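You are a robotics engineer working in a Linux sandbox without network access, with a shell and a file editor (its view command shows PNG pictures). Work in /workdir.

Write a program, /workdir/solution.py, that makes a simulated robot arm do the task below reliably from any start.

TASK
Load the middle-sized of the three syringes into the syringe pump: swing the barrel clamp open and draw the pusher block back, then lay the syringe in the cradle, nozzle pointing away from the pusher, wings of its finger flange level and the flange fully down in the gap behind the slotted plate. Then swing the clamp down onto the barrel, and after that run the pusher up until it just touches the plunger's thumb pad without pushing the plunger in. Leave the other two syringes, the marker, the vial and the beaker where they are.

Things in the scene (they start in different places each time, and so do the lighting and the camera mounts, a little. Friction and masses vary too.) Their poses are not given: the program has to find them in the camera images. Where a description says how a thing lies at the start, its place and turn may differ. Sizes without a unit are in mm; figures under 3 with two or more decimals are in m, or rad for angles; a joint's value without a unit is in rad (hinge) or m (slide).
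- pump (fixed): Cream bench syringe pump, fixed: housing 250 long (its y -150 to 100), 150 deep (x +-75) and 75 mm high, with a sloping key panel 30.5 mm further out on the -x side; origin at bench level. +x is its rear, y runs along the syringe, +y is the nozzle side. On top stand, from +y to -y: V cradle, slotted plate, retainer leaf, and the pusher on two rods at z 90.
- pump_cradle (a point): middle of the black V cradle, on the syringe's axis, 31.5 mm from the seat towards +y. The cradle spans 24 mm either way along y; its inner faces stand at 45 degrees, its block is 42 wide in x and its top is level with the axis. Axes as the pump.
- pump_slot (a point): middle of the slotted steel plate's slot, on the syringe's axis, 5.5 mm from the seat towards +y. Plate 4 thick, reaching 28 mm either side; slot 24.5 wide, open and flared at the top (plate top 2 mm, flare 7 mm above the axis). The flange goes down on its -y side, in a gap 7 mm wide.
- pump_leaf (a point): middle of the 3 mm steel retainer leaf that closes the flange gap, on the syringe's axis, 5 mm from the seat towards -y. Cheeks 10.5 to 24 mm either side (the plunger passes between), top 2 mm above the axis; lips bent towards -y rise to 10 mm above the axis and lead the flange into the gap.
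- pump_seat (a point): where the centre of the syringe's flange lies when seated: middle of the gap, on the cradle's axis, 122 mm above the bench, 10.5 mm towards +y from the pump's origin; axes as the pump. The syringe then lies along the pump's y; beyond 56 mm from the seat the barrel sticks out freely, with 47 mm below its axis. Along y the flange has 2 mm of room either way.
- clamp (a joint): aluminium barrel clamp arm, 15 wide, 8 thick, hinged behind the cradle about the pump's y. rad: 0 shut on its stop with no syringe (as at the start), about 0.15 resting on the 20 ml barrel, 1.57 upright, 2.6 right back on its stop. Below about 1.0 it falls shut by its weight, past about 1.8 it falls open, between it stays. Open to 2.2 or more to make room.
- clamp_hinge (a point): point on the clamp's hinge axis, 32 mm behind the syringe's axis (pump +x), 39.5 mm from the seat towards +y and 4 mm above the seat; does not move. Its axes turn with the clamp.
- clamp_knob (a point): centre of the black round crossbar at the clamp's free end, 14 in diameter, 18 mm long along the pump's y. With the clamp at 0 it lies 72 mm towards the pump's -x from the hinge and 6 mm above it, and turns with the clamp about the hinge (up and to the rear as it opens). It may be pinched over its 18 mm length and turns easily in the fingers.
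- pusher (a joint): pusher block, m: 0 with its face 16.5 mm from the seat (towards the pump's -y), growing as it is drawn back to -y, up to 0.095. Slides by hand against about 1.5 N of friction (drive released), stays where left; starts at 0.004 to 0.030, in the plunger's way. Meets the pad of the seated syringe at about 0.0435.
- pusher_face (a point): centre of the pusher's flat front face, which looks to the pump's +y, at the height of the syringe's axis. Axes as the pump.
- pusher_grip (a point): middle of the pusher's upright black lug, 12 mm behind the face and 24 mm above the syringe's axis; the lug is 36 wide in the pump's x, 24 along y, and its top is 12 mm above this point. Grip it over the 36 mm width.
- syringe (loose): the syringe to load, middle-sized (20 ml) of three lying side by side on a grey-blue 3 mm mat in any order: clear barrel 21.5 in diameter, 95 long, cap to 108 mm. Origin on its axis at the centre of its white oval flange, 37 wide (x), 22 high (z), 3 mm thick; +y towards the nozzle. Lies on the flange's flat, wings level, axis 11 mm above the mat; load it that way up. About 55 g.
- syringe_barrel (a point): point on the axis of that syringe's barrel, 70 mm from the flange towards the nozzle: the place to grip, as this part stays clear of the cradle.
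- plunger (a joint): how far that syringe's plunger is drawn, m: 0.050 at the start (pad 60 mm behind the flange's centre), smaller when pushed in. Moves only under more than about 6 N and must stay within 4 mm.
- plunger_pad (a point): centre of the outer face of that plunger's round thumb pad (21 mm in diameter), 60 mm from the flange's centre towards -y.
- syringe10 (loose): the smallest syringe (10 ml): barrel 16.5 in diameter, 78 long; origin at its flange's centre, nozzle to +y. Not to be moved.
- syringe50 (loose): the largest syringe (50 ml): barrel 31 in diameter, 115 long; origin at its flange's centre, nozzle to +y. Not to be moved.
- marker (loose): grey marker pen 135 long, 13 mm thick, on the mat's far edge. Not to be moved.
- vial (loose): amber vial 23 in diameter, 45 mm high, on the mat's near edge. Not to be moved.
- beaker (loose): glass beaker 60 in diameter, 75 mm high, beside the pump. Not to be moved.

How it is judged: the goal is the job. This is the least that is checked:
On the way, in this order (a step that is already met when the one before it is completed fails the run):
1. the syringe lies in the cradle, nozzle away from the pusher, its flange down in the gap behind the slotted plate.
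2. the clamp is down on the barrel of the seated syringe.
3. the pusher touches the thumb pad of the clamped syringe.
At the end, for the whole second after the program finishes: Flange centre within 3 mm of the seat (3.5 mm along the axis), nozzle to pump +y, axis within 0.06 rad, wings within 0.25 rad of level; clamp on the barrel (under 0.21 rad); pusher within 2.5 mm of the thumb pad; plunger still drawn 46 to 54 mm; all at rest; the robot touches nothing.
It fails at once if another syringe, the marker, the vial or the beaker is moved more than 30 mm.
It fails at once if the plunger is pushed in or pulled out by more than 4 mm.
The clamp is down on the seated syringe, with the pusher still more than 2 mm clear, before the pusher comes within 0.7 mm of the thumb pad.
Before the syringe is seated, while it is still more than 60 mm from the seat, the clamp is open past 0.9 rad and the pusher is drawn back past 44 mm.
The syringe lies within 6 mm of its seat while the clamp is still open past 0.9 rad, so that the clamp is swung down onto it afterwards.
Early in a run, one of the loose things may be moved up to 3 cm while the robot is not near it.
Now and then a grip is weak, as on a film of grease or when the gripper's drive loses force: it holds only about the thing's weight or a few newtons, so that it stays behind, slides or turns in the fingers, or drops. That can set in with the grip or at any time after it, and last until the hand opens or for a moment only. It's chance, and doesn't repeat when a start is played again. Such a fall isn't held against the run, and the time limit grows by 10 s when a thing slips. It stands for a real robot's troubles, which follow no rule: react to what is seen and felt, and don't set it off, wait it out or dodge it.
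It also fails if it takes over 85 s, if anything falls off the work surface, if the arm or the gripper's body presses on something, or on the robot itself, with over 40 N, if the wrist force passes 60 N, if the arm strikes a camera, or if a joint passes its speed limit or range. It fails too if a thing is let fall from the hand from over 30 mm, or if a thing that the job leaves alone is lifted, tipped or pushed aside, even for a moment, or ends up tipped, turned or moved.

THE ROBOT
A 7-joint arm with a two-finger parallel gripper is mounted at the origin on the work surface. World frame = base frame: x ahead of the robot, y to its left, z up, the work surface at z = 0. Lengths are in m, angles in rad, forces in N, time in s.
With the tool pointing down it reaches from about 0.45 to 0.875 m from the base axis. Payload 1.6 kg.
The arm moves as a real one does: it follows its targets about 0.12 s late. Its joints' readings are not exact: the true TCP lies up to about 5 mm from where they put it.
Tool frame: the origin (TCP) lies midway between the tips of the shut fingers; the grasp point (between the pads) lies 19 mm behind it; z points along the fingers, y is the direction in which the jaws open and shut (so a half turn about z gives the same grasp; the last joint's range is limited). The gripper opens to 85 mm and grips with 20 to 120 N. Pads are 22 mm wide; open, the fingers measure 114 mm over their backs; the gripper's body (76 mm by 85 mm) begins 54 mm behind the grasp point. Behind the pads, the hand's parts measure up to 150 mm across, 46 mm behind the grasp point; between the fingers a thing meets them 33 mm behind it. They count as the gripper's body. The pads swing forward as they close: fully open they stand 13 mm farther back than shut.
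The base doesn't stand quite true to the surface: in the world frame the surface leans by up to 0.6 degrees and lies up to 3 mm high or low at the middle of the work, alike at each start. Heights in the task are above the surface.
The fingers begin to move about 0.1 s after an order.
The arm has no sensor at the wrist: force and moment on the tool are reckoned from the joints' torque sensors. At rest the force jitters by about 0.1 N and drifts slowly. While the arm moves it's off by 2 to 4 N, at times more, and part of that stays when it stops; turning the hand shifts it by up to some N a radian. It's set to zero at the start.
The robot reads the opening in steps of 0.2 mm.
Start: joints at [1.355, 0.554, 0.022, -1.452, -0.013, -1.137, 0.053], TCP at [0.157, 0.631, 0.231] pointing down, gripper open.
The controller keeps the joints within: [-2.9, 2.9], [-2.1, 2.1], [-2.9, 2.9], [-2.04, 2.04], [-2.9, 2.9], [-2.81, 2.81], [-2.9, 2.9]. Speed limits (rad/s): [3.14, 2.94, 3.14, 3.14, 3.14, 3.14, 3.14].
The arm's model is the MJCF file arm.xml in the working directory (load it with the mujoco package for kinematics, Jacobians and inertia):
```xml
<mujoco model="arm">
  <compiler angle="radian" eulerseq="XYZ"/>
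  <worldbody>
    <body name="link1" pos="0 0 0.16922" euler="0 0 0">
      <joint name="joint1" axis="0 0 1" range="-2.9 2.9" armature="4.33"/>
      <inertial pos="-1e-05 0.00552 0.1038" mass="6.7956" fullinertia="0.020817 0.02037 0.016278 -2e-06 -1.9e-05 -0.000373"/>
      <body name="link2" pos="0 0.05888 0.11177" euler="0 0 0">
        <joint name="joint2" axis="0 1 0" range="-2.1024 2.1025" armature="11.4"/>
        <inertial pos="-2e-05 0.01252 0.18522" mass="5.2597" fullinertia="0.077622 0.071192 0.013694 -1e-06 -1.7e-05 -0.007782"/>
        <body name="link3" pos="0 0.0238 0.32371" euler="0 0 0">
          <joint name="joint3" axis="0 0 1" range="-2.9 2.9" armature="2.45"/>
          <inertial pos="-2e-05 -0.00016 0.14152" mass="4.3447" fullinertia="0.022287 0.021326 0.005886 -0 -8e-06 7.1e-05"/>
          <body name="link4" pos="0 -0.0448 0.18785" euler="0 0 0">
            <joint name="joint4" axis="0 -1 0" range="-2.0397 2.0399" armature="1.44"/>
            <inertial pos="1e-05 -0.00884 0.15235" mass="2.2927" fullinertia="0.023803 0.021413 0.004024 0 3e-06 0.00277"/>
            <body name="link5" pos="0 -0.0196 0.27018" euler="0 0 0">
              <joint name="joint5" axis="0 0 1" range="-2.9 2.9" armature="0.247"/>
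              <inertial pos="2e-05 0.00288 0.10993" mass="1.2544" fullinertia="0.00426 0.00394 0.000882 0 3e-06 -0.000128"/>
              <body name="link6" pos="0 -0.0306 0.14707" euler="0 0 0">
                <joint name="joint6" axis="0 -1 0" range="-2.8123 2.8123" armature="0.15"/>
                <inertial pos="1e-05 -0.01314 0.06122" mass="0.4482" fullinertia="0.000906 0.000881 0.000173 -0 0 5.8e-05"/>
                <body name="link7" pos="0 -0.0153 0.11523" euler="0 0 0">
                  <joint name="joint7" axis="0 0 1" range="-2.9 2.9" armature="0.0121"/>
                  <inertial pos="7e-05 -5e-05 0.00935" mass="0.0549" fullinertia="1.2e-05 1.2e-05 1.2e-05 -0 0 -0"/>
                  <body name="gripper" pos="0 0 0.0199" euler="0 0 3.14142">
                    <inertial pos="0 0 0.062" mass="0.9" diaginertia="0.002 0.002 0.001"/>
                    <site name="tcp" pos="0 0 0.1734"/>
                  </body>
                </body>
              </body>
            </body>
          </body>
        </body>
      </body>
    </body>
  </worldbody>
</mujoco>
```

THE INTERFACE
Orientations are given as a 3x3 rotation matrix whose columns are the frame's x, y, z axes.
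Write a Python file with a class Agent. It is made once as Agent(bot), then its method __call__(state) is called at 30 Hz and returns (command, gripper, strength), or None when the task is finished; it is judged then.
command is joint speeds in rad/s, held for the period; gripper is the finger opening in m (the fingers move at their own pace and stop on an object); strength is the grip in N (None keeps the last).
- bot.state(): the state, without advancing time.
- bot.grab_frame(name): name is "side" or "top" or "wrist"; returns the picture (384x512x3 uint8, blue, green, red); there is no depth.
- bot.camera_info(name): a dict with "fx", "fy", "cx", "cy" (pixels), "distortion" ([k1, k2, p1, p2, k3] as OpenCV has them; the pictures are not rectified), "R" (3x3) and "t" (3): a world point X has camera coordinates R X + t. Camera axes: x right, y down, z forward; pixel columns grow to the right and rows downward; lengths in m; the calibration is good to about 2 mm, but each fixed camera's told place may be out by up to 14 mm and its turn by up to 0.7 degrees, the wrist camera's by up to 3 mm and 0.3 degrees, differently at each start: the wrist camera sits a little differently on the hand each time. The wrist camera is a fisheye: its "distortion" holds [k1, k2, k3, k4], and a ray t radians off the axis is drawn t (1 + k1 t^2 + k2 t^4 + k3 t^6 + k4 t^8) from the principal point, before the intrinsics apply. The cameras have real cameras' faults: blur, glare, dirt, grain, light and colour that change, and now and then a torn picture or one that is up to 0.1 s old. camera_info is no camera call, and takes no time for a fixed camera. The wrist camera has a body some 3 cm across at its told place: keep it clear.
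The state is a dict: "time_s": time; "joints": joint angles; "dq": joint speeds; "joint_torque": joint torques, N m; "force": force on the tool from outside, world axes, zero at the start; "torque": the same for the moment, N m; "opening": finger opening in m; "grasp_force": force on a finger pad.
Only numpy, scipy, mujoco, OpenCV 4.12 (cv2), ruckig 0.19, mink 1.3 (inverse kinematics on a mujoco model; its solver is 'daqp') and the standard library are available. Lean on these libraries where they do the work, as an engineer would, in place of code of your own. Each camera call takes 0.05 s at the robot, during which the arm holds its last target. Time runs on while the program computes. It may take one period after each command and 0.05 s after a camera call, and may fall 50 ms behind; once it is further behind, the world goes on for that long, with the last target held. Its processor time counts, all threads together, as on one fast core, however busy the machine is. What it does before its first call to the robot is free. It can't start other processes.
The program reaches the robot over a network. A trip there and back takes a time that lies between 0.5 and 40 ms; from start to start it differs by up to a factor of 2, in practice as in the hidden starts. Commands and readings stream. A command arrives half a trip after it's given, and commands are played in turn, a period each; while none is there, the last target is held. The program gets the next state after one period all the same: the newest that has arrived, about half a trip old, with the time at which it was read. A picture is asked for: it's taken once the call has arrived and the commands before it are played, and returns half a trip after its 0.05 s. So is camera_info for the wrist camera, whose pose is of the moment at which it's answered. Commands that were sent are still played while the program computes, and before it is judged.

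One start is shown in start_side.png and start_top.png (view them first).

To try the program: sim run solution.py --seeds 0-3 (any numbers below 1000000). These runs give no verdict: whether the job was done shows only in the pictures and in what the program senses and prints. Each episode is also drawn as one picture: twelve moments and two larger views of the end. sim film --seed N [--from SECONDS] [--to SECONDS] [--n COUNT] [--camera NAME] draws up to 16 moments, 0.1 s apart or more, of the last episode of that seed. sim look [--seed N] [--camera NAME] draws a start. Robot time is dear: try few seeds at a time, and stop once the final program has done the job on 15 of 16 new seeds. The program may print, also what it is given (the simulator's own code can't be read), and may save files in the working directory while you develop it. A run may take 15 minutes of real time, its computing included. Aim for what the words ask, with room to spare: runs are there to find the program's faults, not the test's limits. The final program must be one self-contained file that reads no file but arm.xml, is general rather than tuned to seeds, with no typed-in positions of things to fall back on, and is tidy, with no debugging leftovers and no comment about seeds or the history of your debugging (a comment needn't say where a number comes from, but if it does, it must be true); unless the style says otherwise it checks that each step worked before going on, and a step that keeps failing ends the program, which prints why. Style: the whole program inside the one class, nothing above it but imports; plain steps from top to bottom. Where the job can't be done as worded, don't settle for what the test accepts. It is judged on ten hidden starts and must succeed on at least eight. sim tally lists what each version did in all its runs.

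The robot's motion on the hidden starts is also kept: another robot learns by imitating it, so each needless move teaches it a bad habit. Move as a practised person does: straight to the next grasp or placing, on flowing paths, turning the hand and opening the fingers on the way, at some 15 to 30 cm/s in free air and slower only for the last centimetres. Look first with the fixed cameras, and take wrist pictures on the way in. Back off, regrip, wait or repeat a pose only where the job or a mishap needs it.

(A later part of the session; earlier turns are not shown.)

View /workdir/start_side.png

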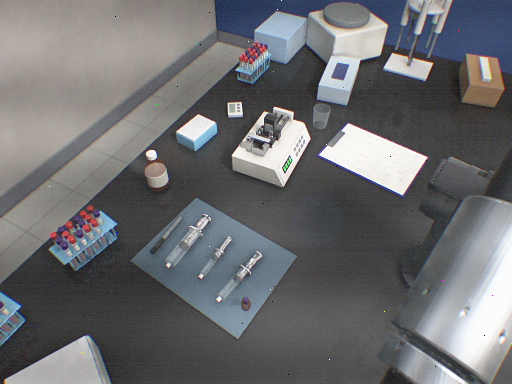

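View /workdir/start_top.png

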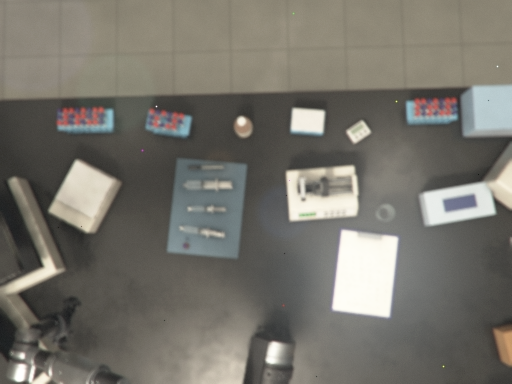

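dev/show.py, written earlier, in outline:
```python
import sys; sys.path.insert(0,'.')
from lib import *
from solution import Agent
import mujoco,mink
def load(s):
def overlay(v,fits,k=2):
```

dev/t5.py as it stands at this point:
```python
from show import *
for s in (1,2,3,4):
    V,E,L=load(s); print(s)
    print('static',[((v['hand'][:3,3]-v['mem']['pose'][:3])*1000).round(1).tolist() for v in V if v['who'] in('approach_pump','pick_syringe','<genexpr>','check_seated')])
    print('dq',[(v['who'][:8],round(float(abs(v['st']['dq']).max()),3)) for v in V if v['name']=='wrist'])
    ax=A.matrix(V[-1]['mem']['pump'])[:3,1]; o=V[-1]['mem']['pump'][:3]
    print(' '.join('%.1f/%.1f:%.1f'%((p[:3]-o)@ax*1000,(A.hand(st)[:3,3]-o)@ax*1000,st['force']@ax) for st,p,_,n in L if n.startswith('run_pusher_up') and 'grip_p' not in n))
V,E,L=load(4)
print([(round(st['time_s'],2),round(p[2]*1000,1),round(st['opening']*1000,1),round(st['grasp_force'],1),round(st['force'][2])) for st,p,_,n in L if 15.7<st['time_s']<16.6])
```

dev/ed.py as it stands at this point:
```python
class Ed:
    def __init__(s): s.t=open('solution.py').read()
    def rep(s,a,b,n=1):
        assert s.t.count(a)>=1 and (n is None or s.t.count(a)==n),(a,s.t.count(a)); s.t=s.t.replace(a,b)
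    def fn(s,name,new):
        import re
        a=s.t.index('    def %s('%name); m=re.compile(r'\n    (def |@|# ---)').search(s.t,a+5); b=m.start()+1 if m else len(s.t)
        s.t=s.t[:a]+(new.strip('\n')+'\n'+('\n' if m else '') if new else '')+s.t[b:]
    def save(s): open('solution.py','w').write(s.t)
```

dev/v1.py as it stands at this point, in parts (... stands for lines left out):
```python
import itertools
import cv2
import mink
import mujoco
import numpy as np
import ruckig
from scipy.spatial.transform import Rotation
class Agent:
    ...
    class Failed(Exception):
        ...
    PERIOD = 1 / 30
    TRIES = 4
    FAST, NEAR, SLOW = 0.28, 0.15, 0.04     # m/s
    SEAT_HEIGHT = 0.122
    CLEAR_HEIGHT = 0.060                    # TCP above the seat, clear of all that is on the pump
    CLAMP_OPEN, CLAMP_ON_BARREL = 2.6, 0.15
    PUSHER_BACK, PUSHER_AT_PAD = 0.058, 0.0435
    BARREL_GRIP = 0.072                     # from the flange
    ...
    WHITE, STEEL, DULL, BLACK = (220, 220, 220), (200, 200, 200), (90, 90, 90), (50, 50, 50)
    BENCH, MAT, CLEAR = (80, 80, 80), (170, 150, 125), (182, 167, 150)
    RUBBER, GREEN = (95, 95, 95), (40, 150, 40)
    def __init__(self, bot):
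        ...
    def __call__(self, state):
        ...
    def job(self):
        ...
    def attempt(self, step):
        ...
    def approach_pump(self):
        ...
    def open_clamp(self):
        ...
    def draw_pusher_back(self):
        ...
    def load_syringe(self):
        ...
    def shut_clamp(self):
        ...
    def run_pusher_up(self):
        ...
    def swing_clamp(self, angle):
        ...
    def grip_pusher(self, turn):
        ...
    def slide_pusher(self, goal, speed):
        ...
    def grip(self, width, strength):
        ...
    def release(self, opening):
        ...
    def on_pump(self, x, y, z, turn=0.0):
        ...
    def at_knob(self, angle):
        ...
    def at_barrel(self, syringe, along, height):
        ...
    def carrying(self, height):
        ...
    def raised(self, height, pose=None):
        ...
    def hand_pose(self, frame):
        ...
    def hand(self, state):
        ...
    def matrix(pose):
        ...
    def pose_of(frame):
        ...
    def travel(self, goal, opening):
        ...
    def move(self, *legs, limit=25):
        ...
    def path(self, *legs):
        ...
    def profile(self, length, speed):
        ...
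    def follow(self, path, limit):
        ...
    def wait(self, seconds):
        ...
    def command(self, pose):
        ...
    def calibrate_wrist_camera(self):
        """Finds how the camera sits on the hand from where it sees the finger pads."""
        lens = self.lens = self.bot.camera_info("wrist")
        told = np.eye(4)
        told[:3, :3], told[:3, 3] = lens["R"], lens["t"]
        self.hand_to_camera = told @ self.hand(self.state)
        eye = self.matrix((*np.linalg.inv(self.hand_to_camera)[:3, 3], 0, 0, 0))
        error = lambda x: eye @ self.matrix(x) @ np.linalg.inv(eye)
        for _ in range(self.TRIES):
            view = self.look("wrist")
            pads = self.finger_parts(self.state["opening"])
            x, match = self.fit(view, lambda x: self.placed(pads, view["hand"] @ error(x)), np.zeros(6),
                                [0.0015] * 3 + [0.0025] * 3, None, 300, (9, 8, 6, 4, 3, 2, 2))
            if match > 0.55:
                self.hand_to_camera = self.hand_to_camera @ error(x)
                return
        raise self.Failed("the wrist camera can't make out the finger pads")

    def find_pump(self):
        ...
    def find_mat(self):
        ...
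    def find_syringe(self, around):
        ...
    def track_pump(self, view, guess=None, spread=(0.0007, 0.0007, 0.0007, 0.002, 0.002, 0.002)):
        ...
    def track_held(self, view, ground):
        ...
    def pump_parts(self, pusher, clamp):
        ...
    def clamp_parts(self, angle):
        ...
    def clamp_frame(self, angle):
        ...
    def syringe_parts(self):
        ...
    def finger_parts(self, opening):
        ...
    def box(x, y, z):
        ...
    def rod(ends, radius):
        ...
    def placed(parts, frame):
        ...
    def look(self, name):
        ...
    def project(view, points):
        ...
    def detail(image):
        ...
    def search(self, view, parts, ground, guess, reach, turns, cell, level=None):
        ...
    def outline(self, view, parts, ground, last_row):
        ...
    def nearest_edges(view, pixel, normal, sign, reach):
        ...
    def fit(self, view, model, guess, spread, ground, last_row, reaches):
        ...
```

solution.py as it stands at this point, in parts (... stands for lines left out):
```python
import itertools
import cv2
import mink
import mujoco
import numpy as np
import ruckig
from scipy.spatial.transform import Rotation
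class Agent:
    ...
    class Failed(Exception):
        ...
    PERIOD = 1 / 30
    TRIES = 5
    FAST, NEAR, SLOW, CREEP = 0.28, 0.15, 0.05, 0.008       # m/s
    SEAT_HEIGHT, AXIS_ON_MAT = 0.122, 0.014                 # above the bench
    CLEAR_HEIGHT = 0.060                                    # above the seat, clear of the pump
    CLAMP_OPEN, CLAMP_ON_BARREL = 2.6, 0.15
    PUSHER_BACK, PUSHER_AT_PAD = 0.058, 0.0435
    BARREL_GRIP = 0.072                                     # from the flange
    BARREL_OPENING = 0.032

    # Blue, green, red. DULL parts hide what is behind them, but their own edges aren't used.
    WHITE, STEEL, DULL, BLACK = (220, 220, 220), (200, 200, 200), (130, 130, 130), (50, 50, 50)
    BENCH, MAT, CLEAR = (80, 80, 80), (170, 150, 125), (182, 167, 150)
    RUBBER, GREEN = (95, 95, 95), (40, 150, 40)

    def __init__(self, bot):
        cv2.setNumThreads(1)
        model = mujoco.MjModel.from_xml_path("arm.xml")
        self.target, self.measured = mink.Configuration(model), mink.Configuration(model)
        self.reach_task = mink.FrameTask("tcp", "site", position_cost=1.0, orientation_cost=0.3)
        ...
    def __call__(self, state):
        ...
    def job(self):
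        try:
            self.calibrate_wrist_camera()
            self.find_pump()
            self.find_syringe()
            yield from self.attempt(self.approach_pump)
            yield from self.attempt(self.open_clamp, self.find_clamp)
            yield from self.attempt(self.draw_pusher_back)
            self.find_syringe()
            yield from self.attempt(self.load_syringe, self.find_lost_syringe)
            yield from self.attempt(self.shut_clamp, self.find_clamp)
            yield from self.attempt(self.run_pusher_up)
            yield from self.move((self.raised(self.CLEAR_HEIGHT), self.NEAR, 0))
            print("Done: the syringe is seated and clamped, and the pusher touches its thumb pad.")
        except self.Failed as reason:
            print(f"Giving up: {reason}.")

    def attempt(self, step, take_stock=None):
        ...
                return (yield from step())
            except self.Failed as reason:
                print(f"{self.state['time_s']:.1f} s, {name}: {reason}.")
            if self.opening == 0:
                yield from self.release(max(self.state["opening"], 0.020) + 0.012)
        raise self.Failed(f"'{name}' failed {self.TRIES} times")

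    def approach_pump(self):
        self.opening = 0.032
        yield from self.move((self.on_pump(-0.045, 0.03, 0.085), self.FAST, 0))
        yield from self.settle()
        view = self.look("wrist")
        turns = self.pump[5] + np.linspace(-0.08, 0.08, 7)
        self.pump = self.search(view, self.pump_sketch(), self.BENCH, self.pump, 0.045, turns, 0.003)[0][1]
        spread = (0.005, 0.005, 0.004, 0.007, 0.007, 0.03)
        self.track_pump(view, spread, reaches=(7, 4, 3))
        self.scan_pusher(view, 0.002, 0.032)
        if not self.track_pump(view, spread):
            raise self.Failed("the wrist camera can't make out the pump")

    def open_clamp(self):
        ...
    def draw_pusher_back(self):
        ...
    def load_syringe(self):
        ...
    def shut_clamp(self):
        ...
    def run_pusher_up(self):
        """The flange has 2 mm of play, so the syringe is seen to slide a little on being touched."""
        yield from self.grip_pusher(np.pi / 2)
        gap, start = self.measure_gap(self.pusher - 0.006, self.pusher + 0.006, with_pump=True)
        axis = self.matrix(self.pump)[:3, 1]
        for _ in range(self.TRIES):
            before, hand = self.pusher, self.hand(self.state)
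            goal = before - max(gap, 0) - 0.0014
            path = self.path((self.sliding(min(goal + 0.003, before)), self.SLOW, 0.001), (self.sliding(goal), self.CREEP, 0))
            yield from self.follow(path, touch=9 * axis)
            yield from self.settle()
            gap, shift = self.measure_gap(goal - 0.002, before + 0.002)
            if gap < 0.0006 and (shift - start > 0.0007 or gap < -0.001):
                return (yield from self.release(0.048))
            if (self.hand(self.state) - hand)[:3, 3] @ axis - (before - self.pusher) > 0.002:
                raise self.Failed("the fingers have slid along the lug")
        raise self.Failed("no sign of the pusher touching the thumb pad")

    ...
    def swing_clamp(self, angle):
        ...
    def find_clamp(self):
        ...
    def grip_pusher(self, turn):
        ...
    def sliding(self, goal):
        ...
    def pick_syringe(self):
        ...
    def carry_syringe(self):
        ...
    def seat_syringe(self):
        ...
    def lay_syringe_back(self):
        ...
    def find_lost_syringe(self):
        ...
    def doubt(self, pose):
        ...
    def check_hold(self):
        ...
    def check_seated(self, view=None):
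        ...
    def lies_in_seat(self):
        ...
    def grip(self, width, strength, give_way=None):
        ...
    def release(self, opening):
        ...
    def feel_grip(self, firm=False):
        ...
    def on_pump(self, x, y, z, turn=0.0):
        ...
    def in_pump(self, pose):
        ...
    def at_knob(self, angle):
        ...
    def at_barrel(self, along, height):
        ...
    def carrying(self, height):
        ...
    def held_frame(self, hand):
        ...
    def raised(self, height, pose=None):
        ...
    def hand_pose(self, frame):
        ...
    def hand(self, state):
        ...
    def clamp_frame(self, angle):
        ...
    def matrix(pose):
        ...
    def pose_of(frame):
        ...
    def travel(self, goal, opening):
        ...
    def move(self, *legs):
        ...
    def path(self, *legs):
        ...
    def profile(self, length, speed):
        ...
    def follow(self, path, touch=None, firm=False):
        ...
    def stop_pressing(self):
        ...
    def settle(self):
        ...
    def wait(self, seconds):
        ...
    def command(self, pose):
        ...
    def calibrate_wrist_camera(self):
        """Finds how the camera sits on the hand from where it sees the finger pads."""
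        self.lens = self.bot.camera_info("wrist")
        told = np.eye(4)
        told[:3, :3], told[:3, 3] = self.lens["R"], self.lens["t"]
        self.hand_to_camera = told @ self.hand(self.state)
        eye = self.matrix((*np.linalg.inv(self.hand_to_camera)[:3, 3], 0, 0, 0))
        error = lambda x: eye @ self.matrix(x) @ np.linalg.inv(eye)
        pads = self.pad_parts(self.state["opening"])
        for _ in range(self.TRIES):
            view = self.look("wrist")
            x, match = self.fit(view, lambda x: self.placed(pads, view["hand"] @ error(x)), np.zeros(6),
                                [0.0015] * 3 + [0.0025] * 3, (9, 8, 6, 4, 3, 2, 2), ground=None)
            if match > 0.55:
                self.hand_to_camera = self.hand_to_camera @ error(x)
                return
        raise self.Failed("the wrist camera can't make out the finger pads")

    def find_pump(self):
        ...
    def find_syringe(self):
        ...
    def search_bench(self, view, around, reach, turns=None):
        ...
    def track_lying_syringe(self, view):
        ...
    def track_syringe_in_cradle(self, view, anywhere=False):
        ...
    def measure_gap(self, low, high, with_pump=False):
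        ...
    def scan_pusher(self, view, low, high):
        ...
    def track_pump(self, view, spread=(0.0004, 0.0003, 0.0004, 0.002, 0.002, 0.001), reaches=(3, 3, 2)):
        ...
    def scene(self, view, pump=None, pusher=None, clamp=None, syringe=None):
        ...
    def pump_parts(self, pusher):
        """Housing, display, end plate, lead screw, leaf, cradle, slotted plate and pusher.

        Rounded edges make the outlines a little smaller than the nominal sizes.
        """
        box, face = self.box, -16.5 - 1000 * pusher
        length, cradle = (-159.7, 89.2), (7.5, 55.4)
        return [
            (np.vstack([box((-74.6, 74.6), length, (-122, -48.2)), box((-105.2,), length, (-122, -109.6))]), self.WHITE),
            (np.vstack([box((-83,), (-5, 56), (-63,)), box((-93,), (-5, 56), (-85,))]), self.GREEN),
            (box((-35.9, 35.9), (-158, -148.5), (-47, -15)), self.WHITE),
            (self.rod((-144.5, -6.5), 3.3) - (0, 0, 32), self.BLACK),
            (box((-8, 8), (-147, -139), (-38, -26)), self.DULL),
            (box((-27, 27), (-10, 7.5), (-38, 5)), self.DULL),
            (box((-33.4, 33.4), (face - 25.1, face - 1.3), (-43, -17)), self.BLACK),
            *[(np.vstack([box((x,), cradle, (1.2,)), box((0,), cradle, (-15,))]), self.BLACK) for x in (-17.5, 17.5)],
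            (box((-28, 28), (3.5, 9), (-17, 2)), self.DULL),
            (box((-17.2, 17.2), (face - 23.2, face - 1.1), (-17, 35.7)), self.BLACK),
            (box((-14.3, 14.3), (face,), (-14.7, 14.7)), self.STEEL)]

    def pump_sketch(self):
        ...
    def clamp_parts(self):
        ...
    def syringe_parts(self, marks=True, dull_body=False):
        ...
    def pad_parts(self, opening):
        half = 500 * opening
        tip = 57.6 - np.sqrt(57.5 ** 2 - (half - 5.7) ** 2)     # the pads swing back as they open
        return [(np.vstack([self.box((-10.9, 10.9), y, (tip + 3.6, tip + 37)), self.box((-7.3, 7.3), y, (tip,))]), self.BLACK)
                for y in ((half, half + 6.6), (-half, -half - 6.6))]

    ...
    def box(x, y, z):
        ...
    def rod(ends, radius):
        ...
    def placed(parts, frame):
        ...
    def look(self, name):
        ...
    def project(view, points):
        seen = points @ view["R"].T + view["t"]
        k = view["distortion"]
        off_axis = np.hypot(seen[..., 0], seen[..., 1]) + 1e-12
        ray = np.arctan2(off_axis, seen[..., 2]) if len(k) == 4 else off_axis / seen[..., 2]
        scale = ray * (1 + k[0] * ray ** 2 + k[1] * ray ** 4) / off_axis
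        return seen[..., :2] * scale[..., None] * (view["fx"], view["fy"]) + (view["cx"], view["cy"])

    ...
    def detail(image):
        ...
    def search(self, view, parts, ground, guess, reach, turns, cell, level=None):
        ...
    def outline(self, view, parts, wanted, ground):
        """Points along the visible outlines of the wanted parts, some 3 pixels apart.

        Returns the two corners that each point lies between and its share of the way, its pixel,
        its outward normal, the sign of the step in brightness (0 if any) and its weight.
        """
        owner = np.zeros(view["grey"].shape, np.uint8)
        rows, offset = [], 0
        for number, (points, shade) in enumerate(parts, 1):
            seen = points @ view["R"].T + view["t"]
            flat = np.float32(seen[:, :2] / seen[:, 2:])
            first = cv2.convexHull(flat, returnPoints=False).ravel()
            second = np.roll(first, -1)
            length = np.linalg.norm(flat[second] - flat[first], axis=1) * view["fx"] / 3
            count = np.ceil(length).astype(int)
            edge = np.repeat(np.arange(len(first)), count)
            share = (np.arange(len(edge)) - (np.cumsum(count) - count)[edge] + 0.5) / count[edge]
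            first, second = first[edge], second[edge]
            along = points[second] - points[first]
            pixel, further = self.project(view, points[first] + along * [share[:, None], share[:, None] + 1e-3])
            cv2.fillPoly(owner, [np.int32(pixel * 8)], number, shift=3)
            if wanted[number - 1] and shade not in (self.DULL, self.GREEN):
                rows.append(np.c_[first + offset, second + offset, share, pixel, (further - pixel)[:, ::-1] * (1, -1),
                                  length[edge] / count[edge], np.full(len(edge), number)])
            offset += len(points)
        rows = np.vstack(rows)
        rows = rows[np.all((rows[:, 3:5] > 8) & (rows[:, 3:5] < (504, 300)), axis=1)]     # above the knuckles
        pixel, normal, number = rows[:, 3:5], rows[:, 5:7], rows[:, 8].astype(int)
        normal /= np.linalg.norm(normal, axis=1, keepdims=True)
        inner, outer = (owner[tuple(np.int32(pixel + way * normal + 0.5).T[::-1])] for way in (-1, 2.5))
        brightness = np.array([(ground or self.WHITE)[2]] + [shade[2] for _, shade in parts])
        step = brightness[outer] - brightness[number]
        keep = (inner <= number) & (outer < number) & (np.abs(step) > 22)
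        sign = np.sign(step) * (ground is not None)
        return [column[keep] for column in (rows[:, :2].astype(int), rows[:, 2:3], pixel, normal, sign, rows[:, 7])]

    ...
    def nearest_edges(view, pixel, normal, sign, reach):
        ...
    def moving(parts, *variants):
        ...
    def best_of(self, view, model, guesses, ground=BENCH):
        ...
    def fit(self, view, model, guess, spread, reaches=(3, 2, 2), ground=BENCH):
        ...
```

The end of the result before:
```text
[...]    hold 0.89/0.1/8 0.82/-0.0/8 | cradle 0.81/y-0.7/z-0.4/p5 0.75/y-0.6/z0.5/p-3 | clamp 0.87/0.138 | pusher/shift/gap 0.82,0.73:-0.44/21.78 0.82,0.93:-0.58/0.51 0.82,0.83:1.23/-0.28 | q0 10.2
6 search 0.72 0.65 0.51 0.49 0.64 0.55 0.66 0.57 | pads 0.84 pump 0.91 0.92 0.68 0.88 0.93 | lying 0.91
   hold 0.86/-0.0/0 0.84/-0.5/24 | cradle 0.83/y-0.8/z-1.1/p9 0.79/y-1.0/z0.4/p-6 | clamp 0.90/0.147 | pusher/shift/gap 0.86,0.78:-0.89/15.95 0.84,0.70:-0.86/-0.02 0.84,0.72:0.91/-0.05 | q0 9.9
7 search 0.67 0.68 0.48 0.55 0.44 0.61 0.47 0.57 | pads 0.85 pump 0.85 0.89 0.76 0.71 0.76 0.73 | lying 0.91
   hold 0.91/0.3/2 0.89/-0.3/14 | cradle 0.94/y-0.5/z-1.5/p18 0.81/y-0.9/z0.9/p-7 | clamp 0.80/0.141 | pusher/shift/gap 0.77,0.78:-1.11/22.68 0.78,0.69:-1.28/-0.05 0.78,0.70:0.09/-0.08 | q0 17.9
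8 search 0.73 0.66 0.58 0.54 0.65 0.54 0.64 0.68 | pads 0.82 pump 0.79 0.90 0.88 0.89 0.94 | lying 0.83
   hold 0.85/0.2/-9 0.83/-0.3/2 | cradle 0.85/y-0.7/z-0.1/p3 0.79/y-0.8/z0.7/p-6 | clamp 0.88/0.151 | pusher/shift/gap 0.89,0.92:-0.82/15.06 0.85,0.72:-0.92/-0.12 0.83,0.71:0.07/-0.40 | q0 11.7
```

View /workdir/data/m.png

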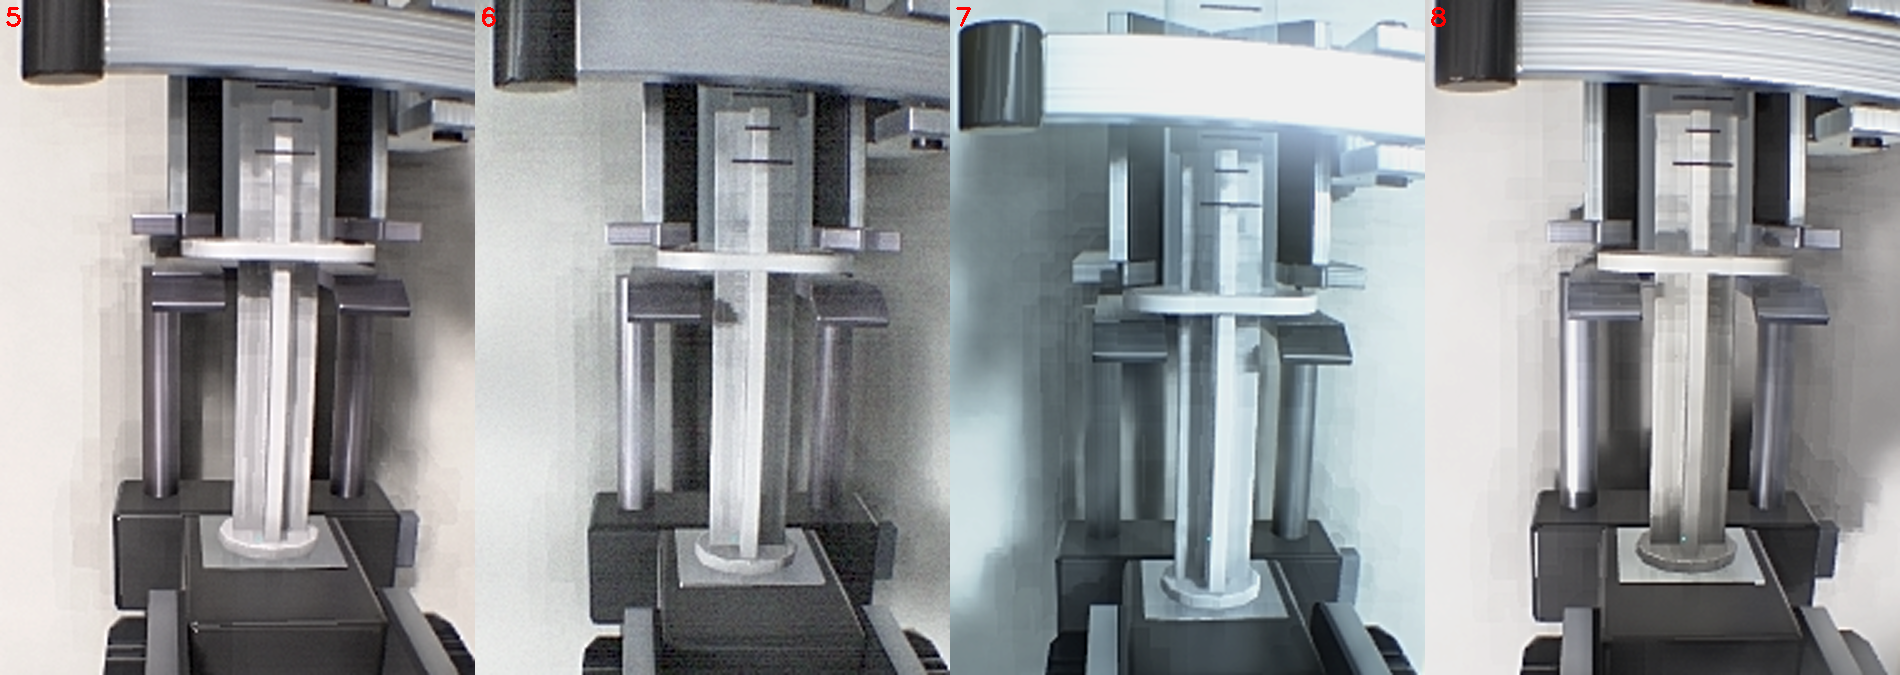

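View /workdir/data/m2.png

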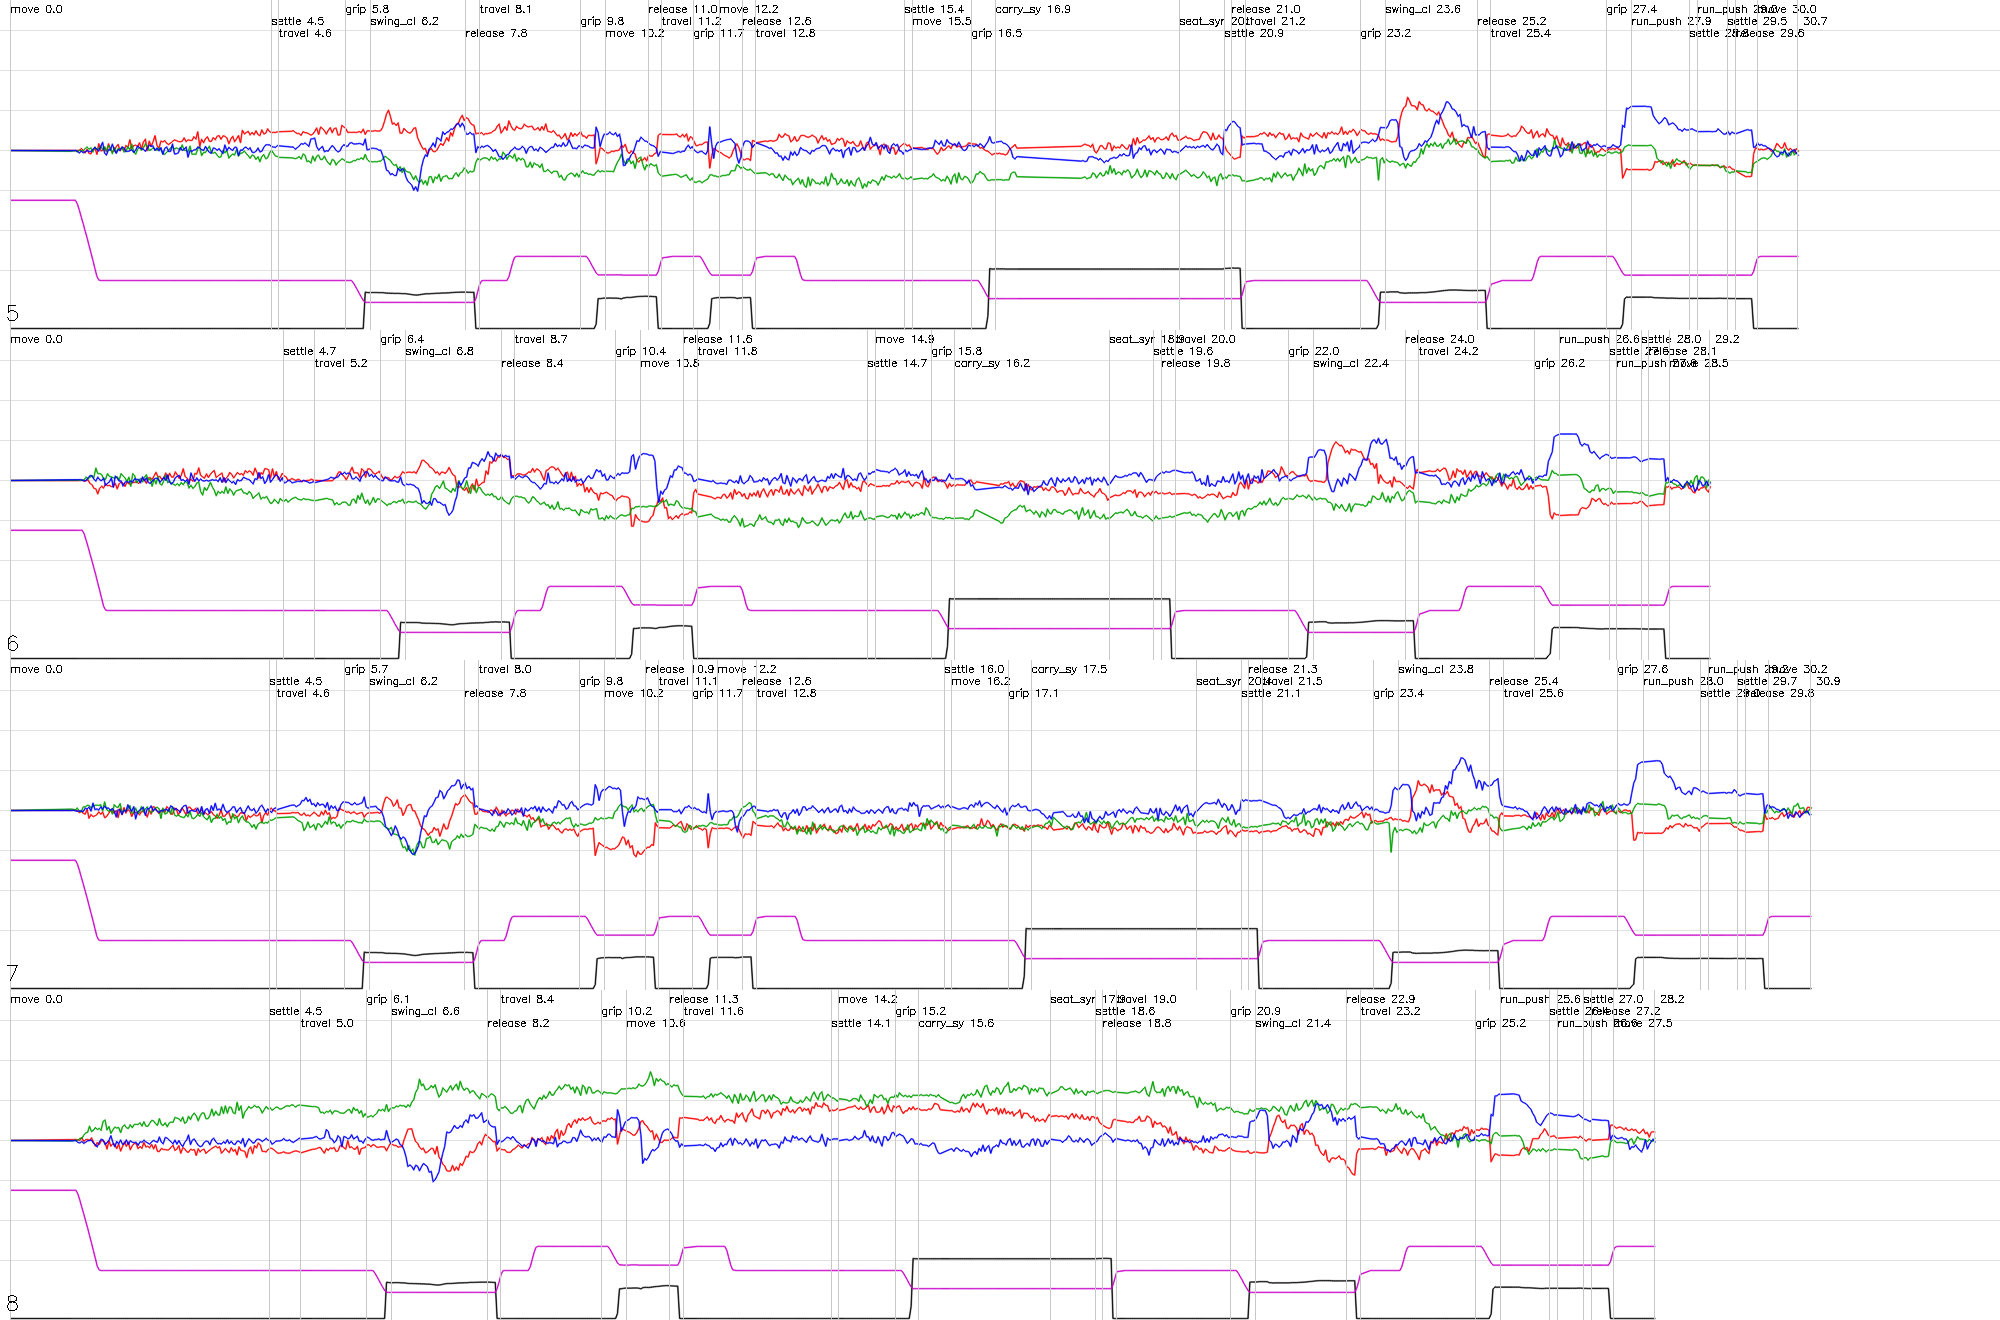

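```bash
cd /workdir; cat > dev/t5.py <<'E'
from show import *
ims=[]
for s in (5,6,7,8):
    V,E,L=load(s); print(s)
    t=np.array([l[0]['time_s'] for l in L]); print('gaps',[(round(t[i],1),round(d,2),L[i+1][3].split('/')[-2:]) for i,d in enumerate(np.diff(t)) if d>.12])
    print('slow',[(e['who'],round(e['cpu'],2)) for e in E if e['cpu']>.05])
    ax=A.matrix(V[-1]['mem']['pump'])[:3,1]; o=V[-1]['mem']['pump'][:3]
    q=[e for e in E if e['who']=='measure_gap' and e['kind']=='fit'][::2]
    print([('cmd %.2f meas %.2f q %.2f'%((V[e['i']]['mem']['pose'][:3]-o)@ax*1e3,(V[e['i']]['hand'][:3,3]-o)@ax*1e3,e['x'][0]*1e3)) for e in q])
    i=[i for i,v in enumerate(V) if v['who']=='draw_pusher_back'][0]
    ims.append(overlay(V[i],[e for e in E if e['i']==i and e['kind']=='fit'],3)[300:1000,500:1250])
cv2.imwrite('data/m.png',tile(ims,2))
E
python dev/t5.py; python -c "
import numpy as np,os; print(os.environ.get('OPENBLAS_NUM_THREADS'),os.environ.get('OMP_NUM_THREADS'))"
```

View /workdir/data/m.png

```text
5
gaps [(np.float64(0.0), np.float64(1.05), ['move', 'follow']), (np.float64(4.6), np.float64(0.21), ['travel', 'follow']), (np.float64(11.2), np.float64(0.18), ['travel', 'follow']), (np.float64(12.8), np.float64(0.16), ['travel', 'follow']), (np.float64(15.5), np.float64(0.15), ['move', 'follow']), (np.float64(17.3), np.float64(1.1), ['carry_syringe', 'follow']), (np.float64(21.2), np.float64(0.14), ['travel', 'follow']), (np.float64(25.4), np.float64(0.19), ['travel', 'follow']), (np.float64(27.8), np.float64(0.22), ['run_pusher_up', 'follow']), (np.float64(29.0), np.float64(0.22), ['run_pusher_up', 'follow']), (np.float64(29.6), np.float64(0.18), ['run_pusher_up', 'release'])]
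slow [('find_pump', 0.26), ('find_pump', 0.14), ('search_bench', 0.39), ('scan_pusher', 0.06), ('scan_pusher', 0.09), ('check_hold', 1.16), ('scan_pusher', 0.08)]
['cmd -93.80 meas -94.02 q 65.72', 'cmd -70.61 meas -72.87 q 44.58', 'cmd -68.71 meas -70.29 q 41.99']
6
gaps [(np.float64(0.0), np.float64(1.17), ['move', 'follow']), (np.float64(5.2), np.float64(0.2), ['travel', 'follow']), (np.float64(11.8), np.float64(0.23), ['travel', 'follow']), (np.float64(16.6), np.float64(0.38), ['carry_syringe', 'follow']), (np.float64(20.0), np.float64(0.15), ['travel', 'follow']), (np.float64(24.2), np.float64(0.18), ['travel', 'follow']), (np.float64(26.6), np.float64(0.22), ['run_pusher_up', 'follow']), (np.float64(27.6), np.float64(0.18), ['run_pusher_up', 'follow']), (np.float64(28.1), np.float64(0.15), ['run_pusher_up', 'release'])]
slow [('find_pump', 0.33), ('find_pump', 0.16), ('search_bench', 0.43), ('scan_pusher', 0.06), ('scan_pusher', 0.09), ('check_hold', 0.31), ('scan_pusher', 0.05), ('scan_pusher', 0.06)]
['cmd -88.03 meas -88.45 q 60.34', 'cmd -70.68 meas -72.48 q 44.33', 'cmd -69.28 meas -70.70 q 42.55']
7
gaps [(np.float64(0.0), np.float64(1.05), ['move', 'follow']), (np.float64(4.6), np.float64(0.22), ['travel', 'follow']), (np.float64(11.1), np.float64(0.18), ['travel', 'follow']), (np.float64(12.8), np.float64(0.16), ['travel', 'follow']), (np.float64(17.9), np.float64(0.17), ['carry_syringe', 'follow']), (np.float64(25.6), np.float64(0.17), ['travel', 'follow']), (np.float64(28.0), np.float64(0.23), ['run_pusher_up', 'follow']), (np.float64(29.2), np.float64(0.27), ['run_pusher_up', 'follow']), (np.float64(29.8), np.float64(0.19), ['run_pusher_up', 'release'])]
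slow [('find_pump', 0.29), ('find_pump', 0.14), ('search_bench', 0.4), ('scan_pusher', 0.08), ('scan_pusher', 0.07), ('check_hold', 0.07), ('scan_pusher', 0.11)]
['cmd -87.56 meas -87.68 q 67.29', 'cmd -63.48 meas -65.13 q 44.73', 'cmd -62.08 meas -63.73 q 43.33']
8
gaps [(np.float64(0.0), np.float64(1.06), ['move', 'follow']), (np.float64(5.0), np.float64(0.2), ['travel', 'follow']), (np.float64(11.6), np.float64(0.24), ['travel', 'follow']), (np.float64(16.0), np.float64(0.17), ['carry_syringe', 'follow']), (np.float64(19.0), np.float64(0.15), ['travel', 'follow']), (np.float64(23.2), np.float64(0.18), ['travel', 'follow']), (np.float64(25.6), np.float64(0.22), ['run_pusher_up', 'follow']), (np.float64(26.6), np.float64(0.22), ['run_pusher_up', 'follow']), (np.float64(27.2), np.float64(0.18), ['run_pusher_up', 'release'])]
slow [('find_pump', 0.28), ('find_pump', 0.13), ('search_bench', 0.39), ('scan_pusher', 0.05), ('scan_pusher', 0.08), ('check_hold', 0.08), ('scan_pusher', 0.07)]
['cmd -87.66 meas -88.16 q 59.38', 'cmd -71.20 meas -73.10 q 44.30', 'cmd -69.80 meas -71.83 q 43.03']
None None
```

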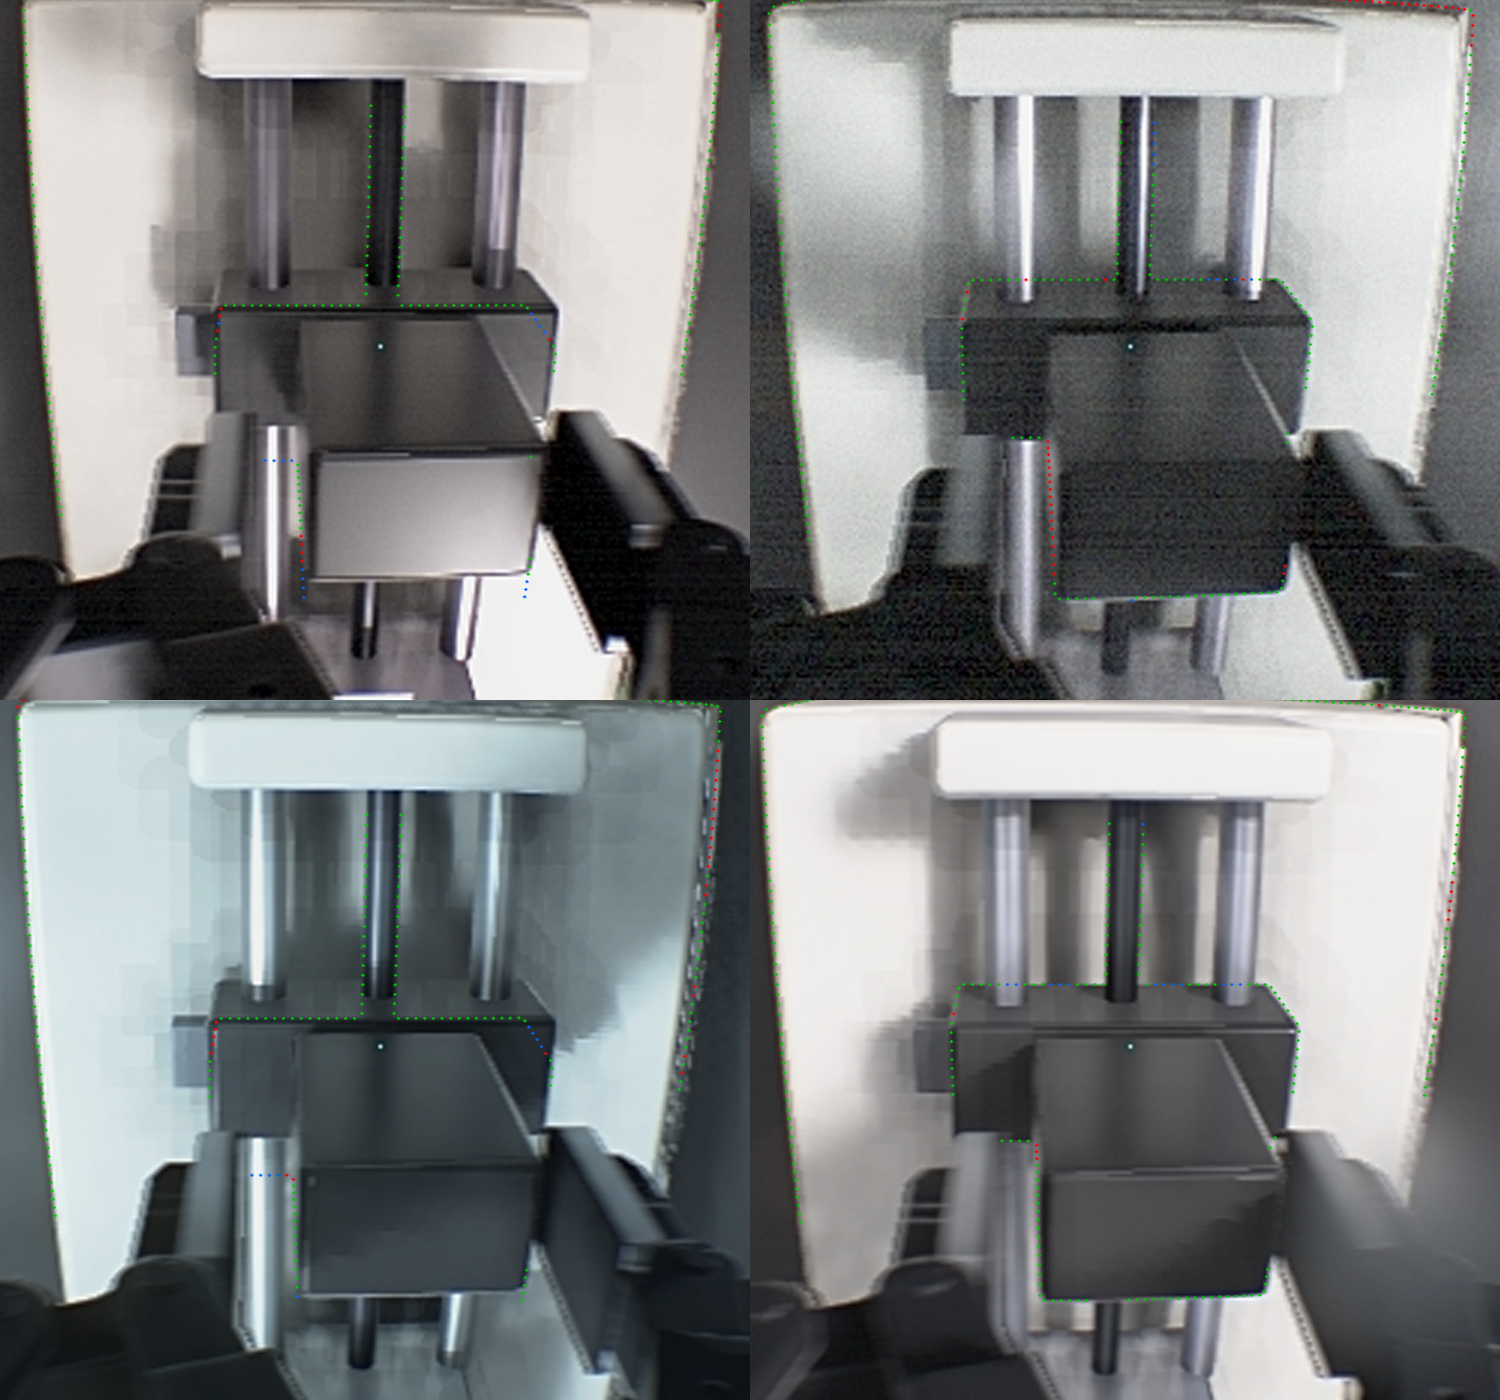

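```bash
cd /workdir; cat > dev/e2.py <<'E'
from ed import Ed
e=Ed()
e.fn('settle','''
    def settle(self, speed=0.005):
        """Lets the arm, which follows late, come to rest."""
        yield from self.wait(0.07)
        for _ in range(10):
            before = self.hand(self.state)
            yield from self.wait(0.07)
            if np.linalg.norm((self.hand(self.state) - before)[:3, 3]) < 0.07 * speed:
                break
''')
e.rep('''            yield from self.settle()
            gap, shift''','''            yield from self.settle(0.0015)
            gap, shift''')
e.rep('- 0.0014','- 0.0013')
e.rep('''            seen = points @ view["R"].T + view["t"]
            flat =''','''            seen = points @ view["R"].T + view["t"]
            offset += len(points)
            if np.any(np.hypot(seen[:, 0], seen[:, 1]) > 4 * seen[:, 2]):
                continue        # far to the side of the view
            flat =''')
e.rep('''np.c_[first + offset, second + offset, share''','''np.c_[np.c_[first, second] + offset - len(points), share''')
e.rep('''            offset += len(points)
        rows = np.vstack(rows)''','''        rows = np.vstack(rows)''')
e.rep('rows, offset = [], 0','rows, offset = [np.zeros((0, 9))], 0')
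e.rep('(504, 300)','(504, 308)')
e.rep('''        keep = (inner <= number) & (outer < number) & (np.abs(step) > 22)
        sign = np.sign(step) * (ground is not None)
''','''        glossy = np.array([shade == self.GLOSS for _, shade in parts])[number - 1]
        keep = (inner <= number) & (outer < number) & (glossy | (np.abs(step) > 22))
        sign = np.sign(step) * ~glossy
''')
e.rep('(ground or self.WHITE)[2]','ground[2]')
e.rep(', (9, 8, 6, 4, 3, 2, 2), ground=None)',', (9, 8, 6, 4, 3, 2, 2))')
e.rep('(tip,))]), self.BLACK)','(tip,))]), self.GLOSS)')
e.rep('''    # Blue, green, red. DULL parts hide what is behind them, but their own edges aren't used.
''','''    # Blue, green, red. DULL parts hide what is behind them, but their own edges aren't used;
    # GLOSS parts may look lighter or darker than what is next to them.
''')
e.rep('RUBBER, GREEN = (95, 95, 95), (40, 150, 40)','RUBBER, GREEN, GLOSS = (95, 95, 95), (40, 150, 40), (55, 55, 55)')
e.rep('''(-43, -17)), self.BLACK),
''','''(-43, -17)), self.BLACK),
            (box((-33.4, 33.4), (face - 25.1, face - 1.3), (-17,)), self.GLOSS),
''')
e.rep('''(-17, 35.7)), self.BLACK),
''','''(-17, 35.7)), self.BLACK),
            (box((-17.2, 17.2), (face - 23.2, face - 1.1), (35.7,)), self.GLOSS),
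''')
e.save()
E
python dev/e2.py
cat > dev/replay2.py <<'E'
from show import *
import time
class Bot:
    def state(s): return s.st
def agent(V,i):
    b=Bot(); b.st=V[i]['st']; a=Agent(b); m=V[i]['mem']
    a.pump=m['pump'].copy(); a.pusher=float(m['pusher']); a.clamp=float(m['clamp']); a.syringe=m['syringe'].copy(); a.seated=bool(m['seated']); a.held=m.get('held'); a.look=lambda n:V[i]
    return a
def margin(a,v,lo,hi):
    qs=np.arange(lo,hi,.0015); model=lambda x:a.scene(v,pusher=x); w=a.moving(model(qs[0]),model(qs[-1])); sc=[]
    for q in qs:
        _,_,px,n,sg,wt=a.outline(v,model(q),w,a.BENCH); d,c=a.nearest_edges(v,px,n,sg,2); sc.append(wt@(c*(abs(d)<1.5)-.5))
    sc=np.array(sc); k=sc.argmax(); return '%.1f(%.0f vs %.0f)'%(qs[k]*1e3,sc[k],sc[abs(qs-qs[k])>.0031].max())
if __name__=='__main__':
  for s in sys.argv[1:]:
    V,E,L=load(s); out=[]
    for i,v in enumerate(V):
        if v['who']=='approach_pump':
            a=agent(V,i); a.pump=[e for e in E if e['i']==i and e['kind']=='fit'][0]['x'][:6]; out.append('first '+margin(a,v,.002,.033))
        if v['who']=='draw_pusher_back': out.append('back '+margin(agent(V,i),v,.005,.072))
        if v['who'] in('measure_gap','run_pusher_up') :
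            a=agent(V,i); 
            try: out.append('%s gap %.2f'%(margin(a,v,.035,.072),a.measure_gap(.04,.07)[0]*1e3))
            except Exception as x: out.append('fail')
    print(s,' | '.join(out))
E
python dev/replay2.py 1 2 3 4 5 6 7 8
```

```text
1 first 8.0(48 vs -26) | back 59.0(-1 vs -50) | 59.0(10 vs -34) gap 14.44 | fail | 56.0(26 vs -27) gap 10.82 | 45.5(32 vs -27) gap 1.20
2 first 9.5(42 vs -21) | back 59.0(61 vs -38) | 59.0(60 vs -32) gap 14.95 | 45.5(46 vs -24) gap 1.25 | 42.5(33 vs -18) gap -0.14
3 first 6.5(28 vs -15) | back 65.0(22 vs -9) | 65.0(20 vs -33) gap 20.51 | 44.0(36 vs -22) gap 0.05 | 42.5(41 vs -22) gap -0.17
4 first 27.5(56 vs -18) | back 59.0(13 vs -43) | 59.0(35 vs -27) gap 14.45 | 45.5(34 vs -28) gap 1.47 | 45.5(31 vs -27) gap 1.45 | 44.0(40 vs -26) gap -0.32 | 42.5(36 vs -24) gap -0.34
5 first 9.5(42 vs -18) | back 59.0(29 vs -21) | back 65.0(15 vs -8) | 65.0(41 vs -31) gap 21.49 | 44.0(35 vs -28) gap 0.46 | 42.5(37 vs -19) gap -0.28
6 first 9.5(54 vs -21) | back 60.5(-5 vs -21) | 60.5(19 vs -27) gap 15.61 | 44.0(37 vs -17) gap 0.01 | 42.5(30 vs -21) gap 0.00
7 first 18.5(47 vs -17) | back 59.0(21 vs -24) | back 66.5(12 vs -7) | 68.0(9 vs -39) gap 22.62 | 44.0(16 vs -27) gap -0.12 | 44.0(17 vs -28) gap -0.16
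8 first 11.0(46 vs -13) | back 59.0(24 vs -16) | 59.0(54 vs -26) gap 14.74 | 44.0(44 vs -26) gap -0.15 | 42.5(38 vs -25) gap -0.44
```

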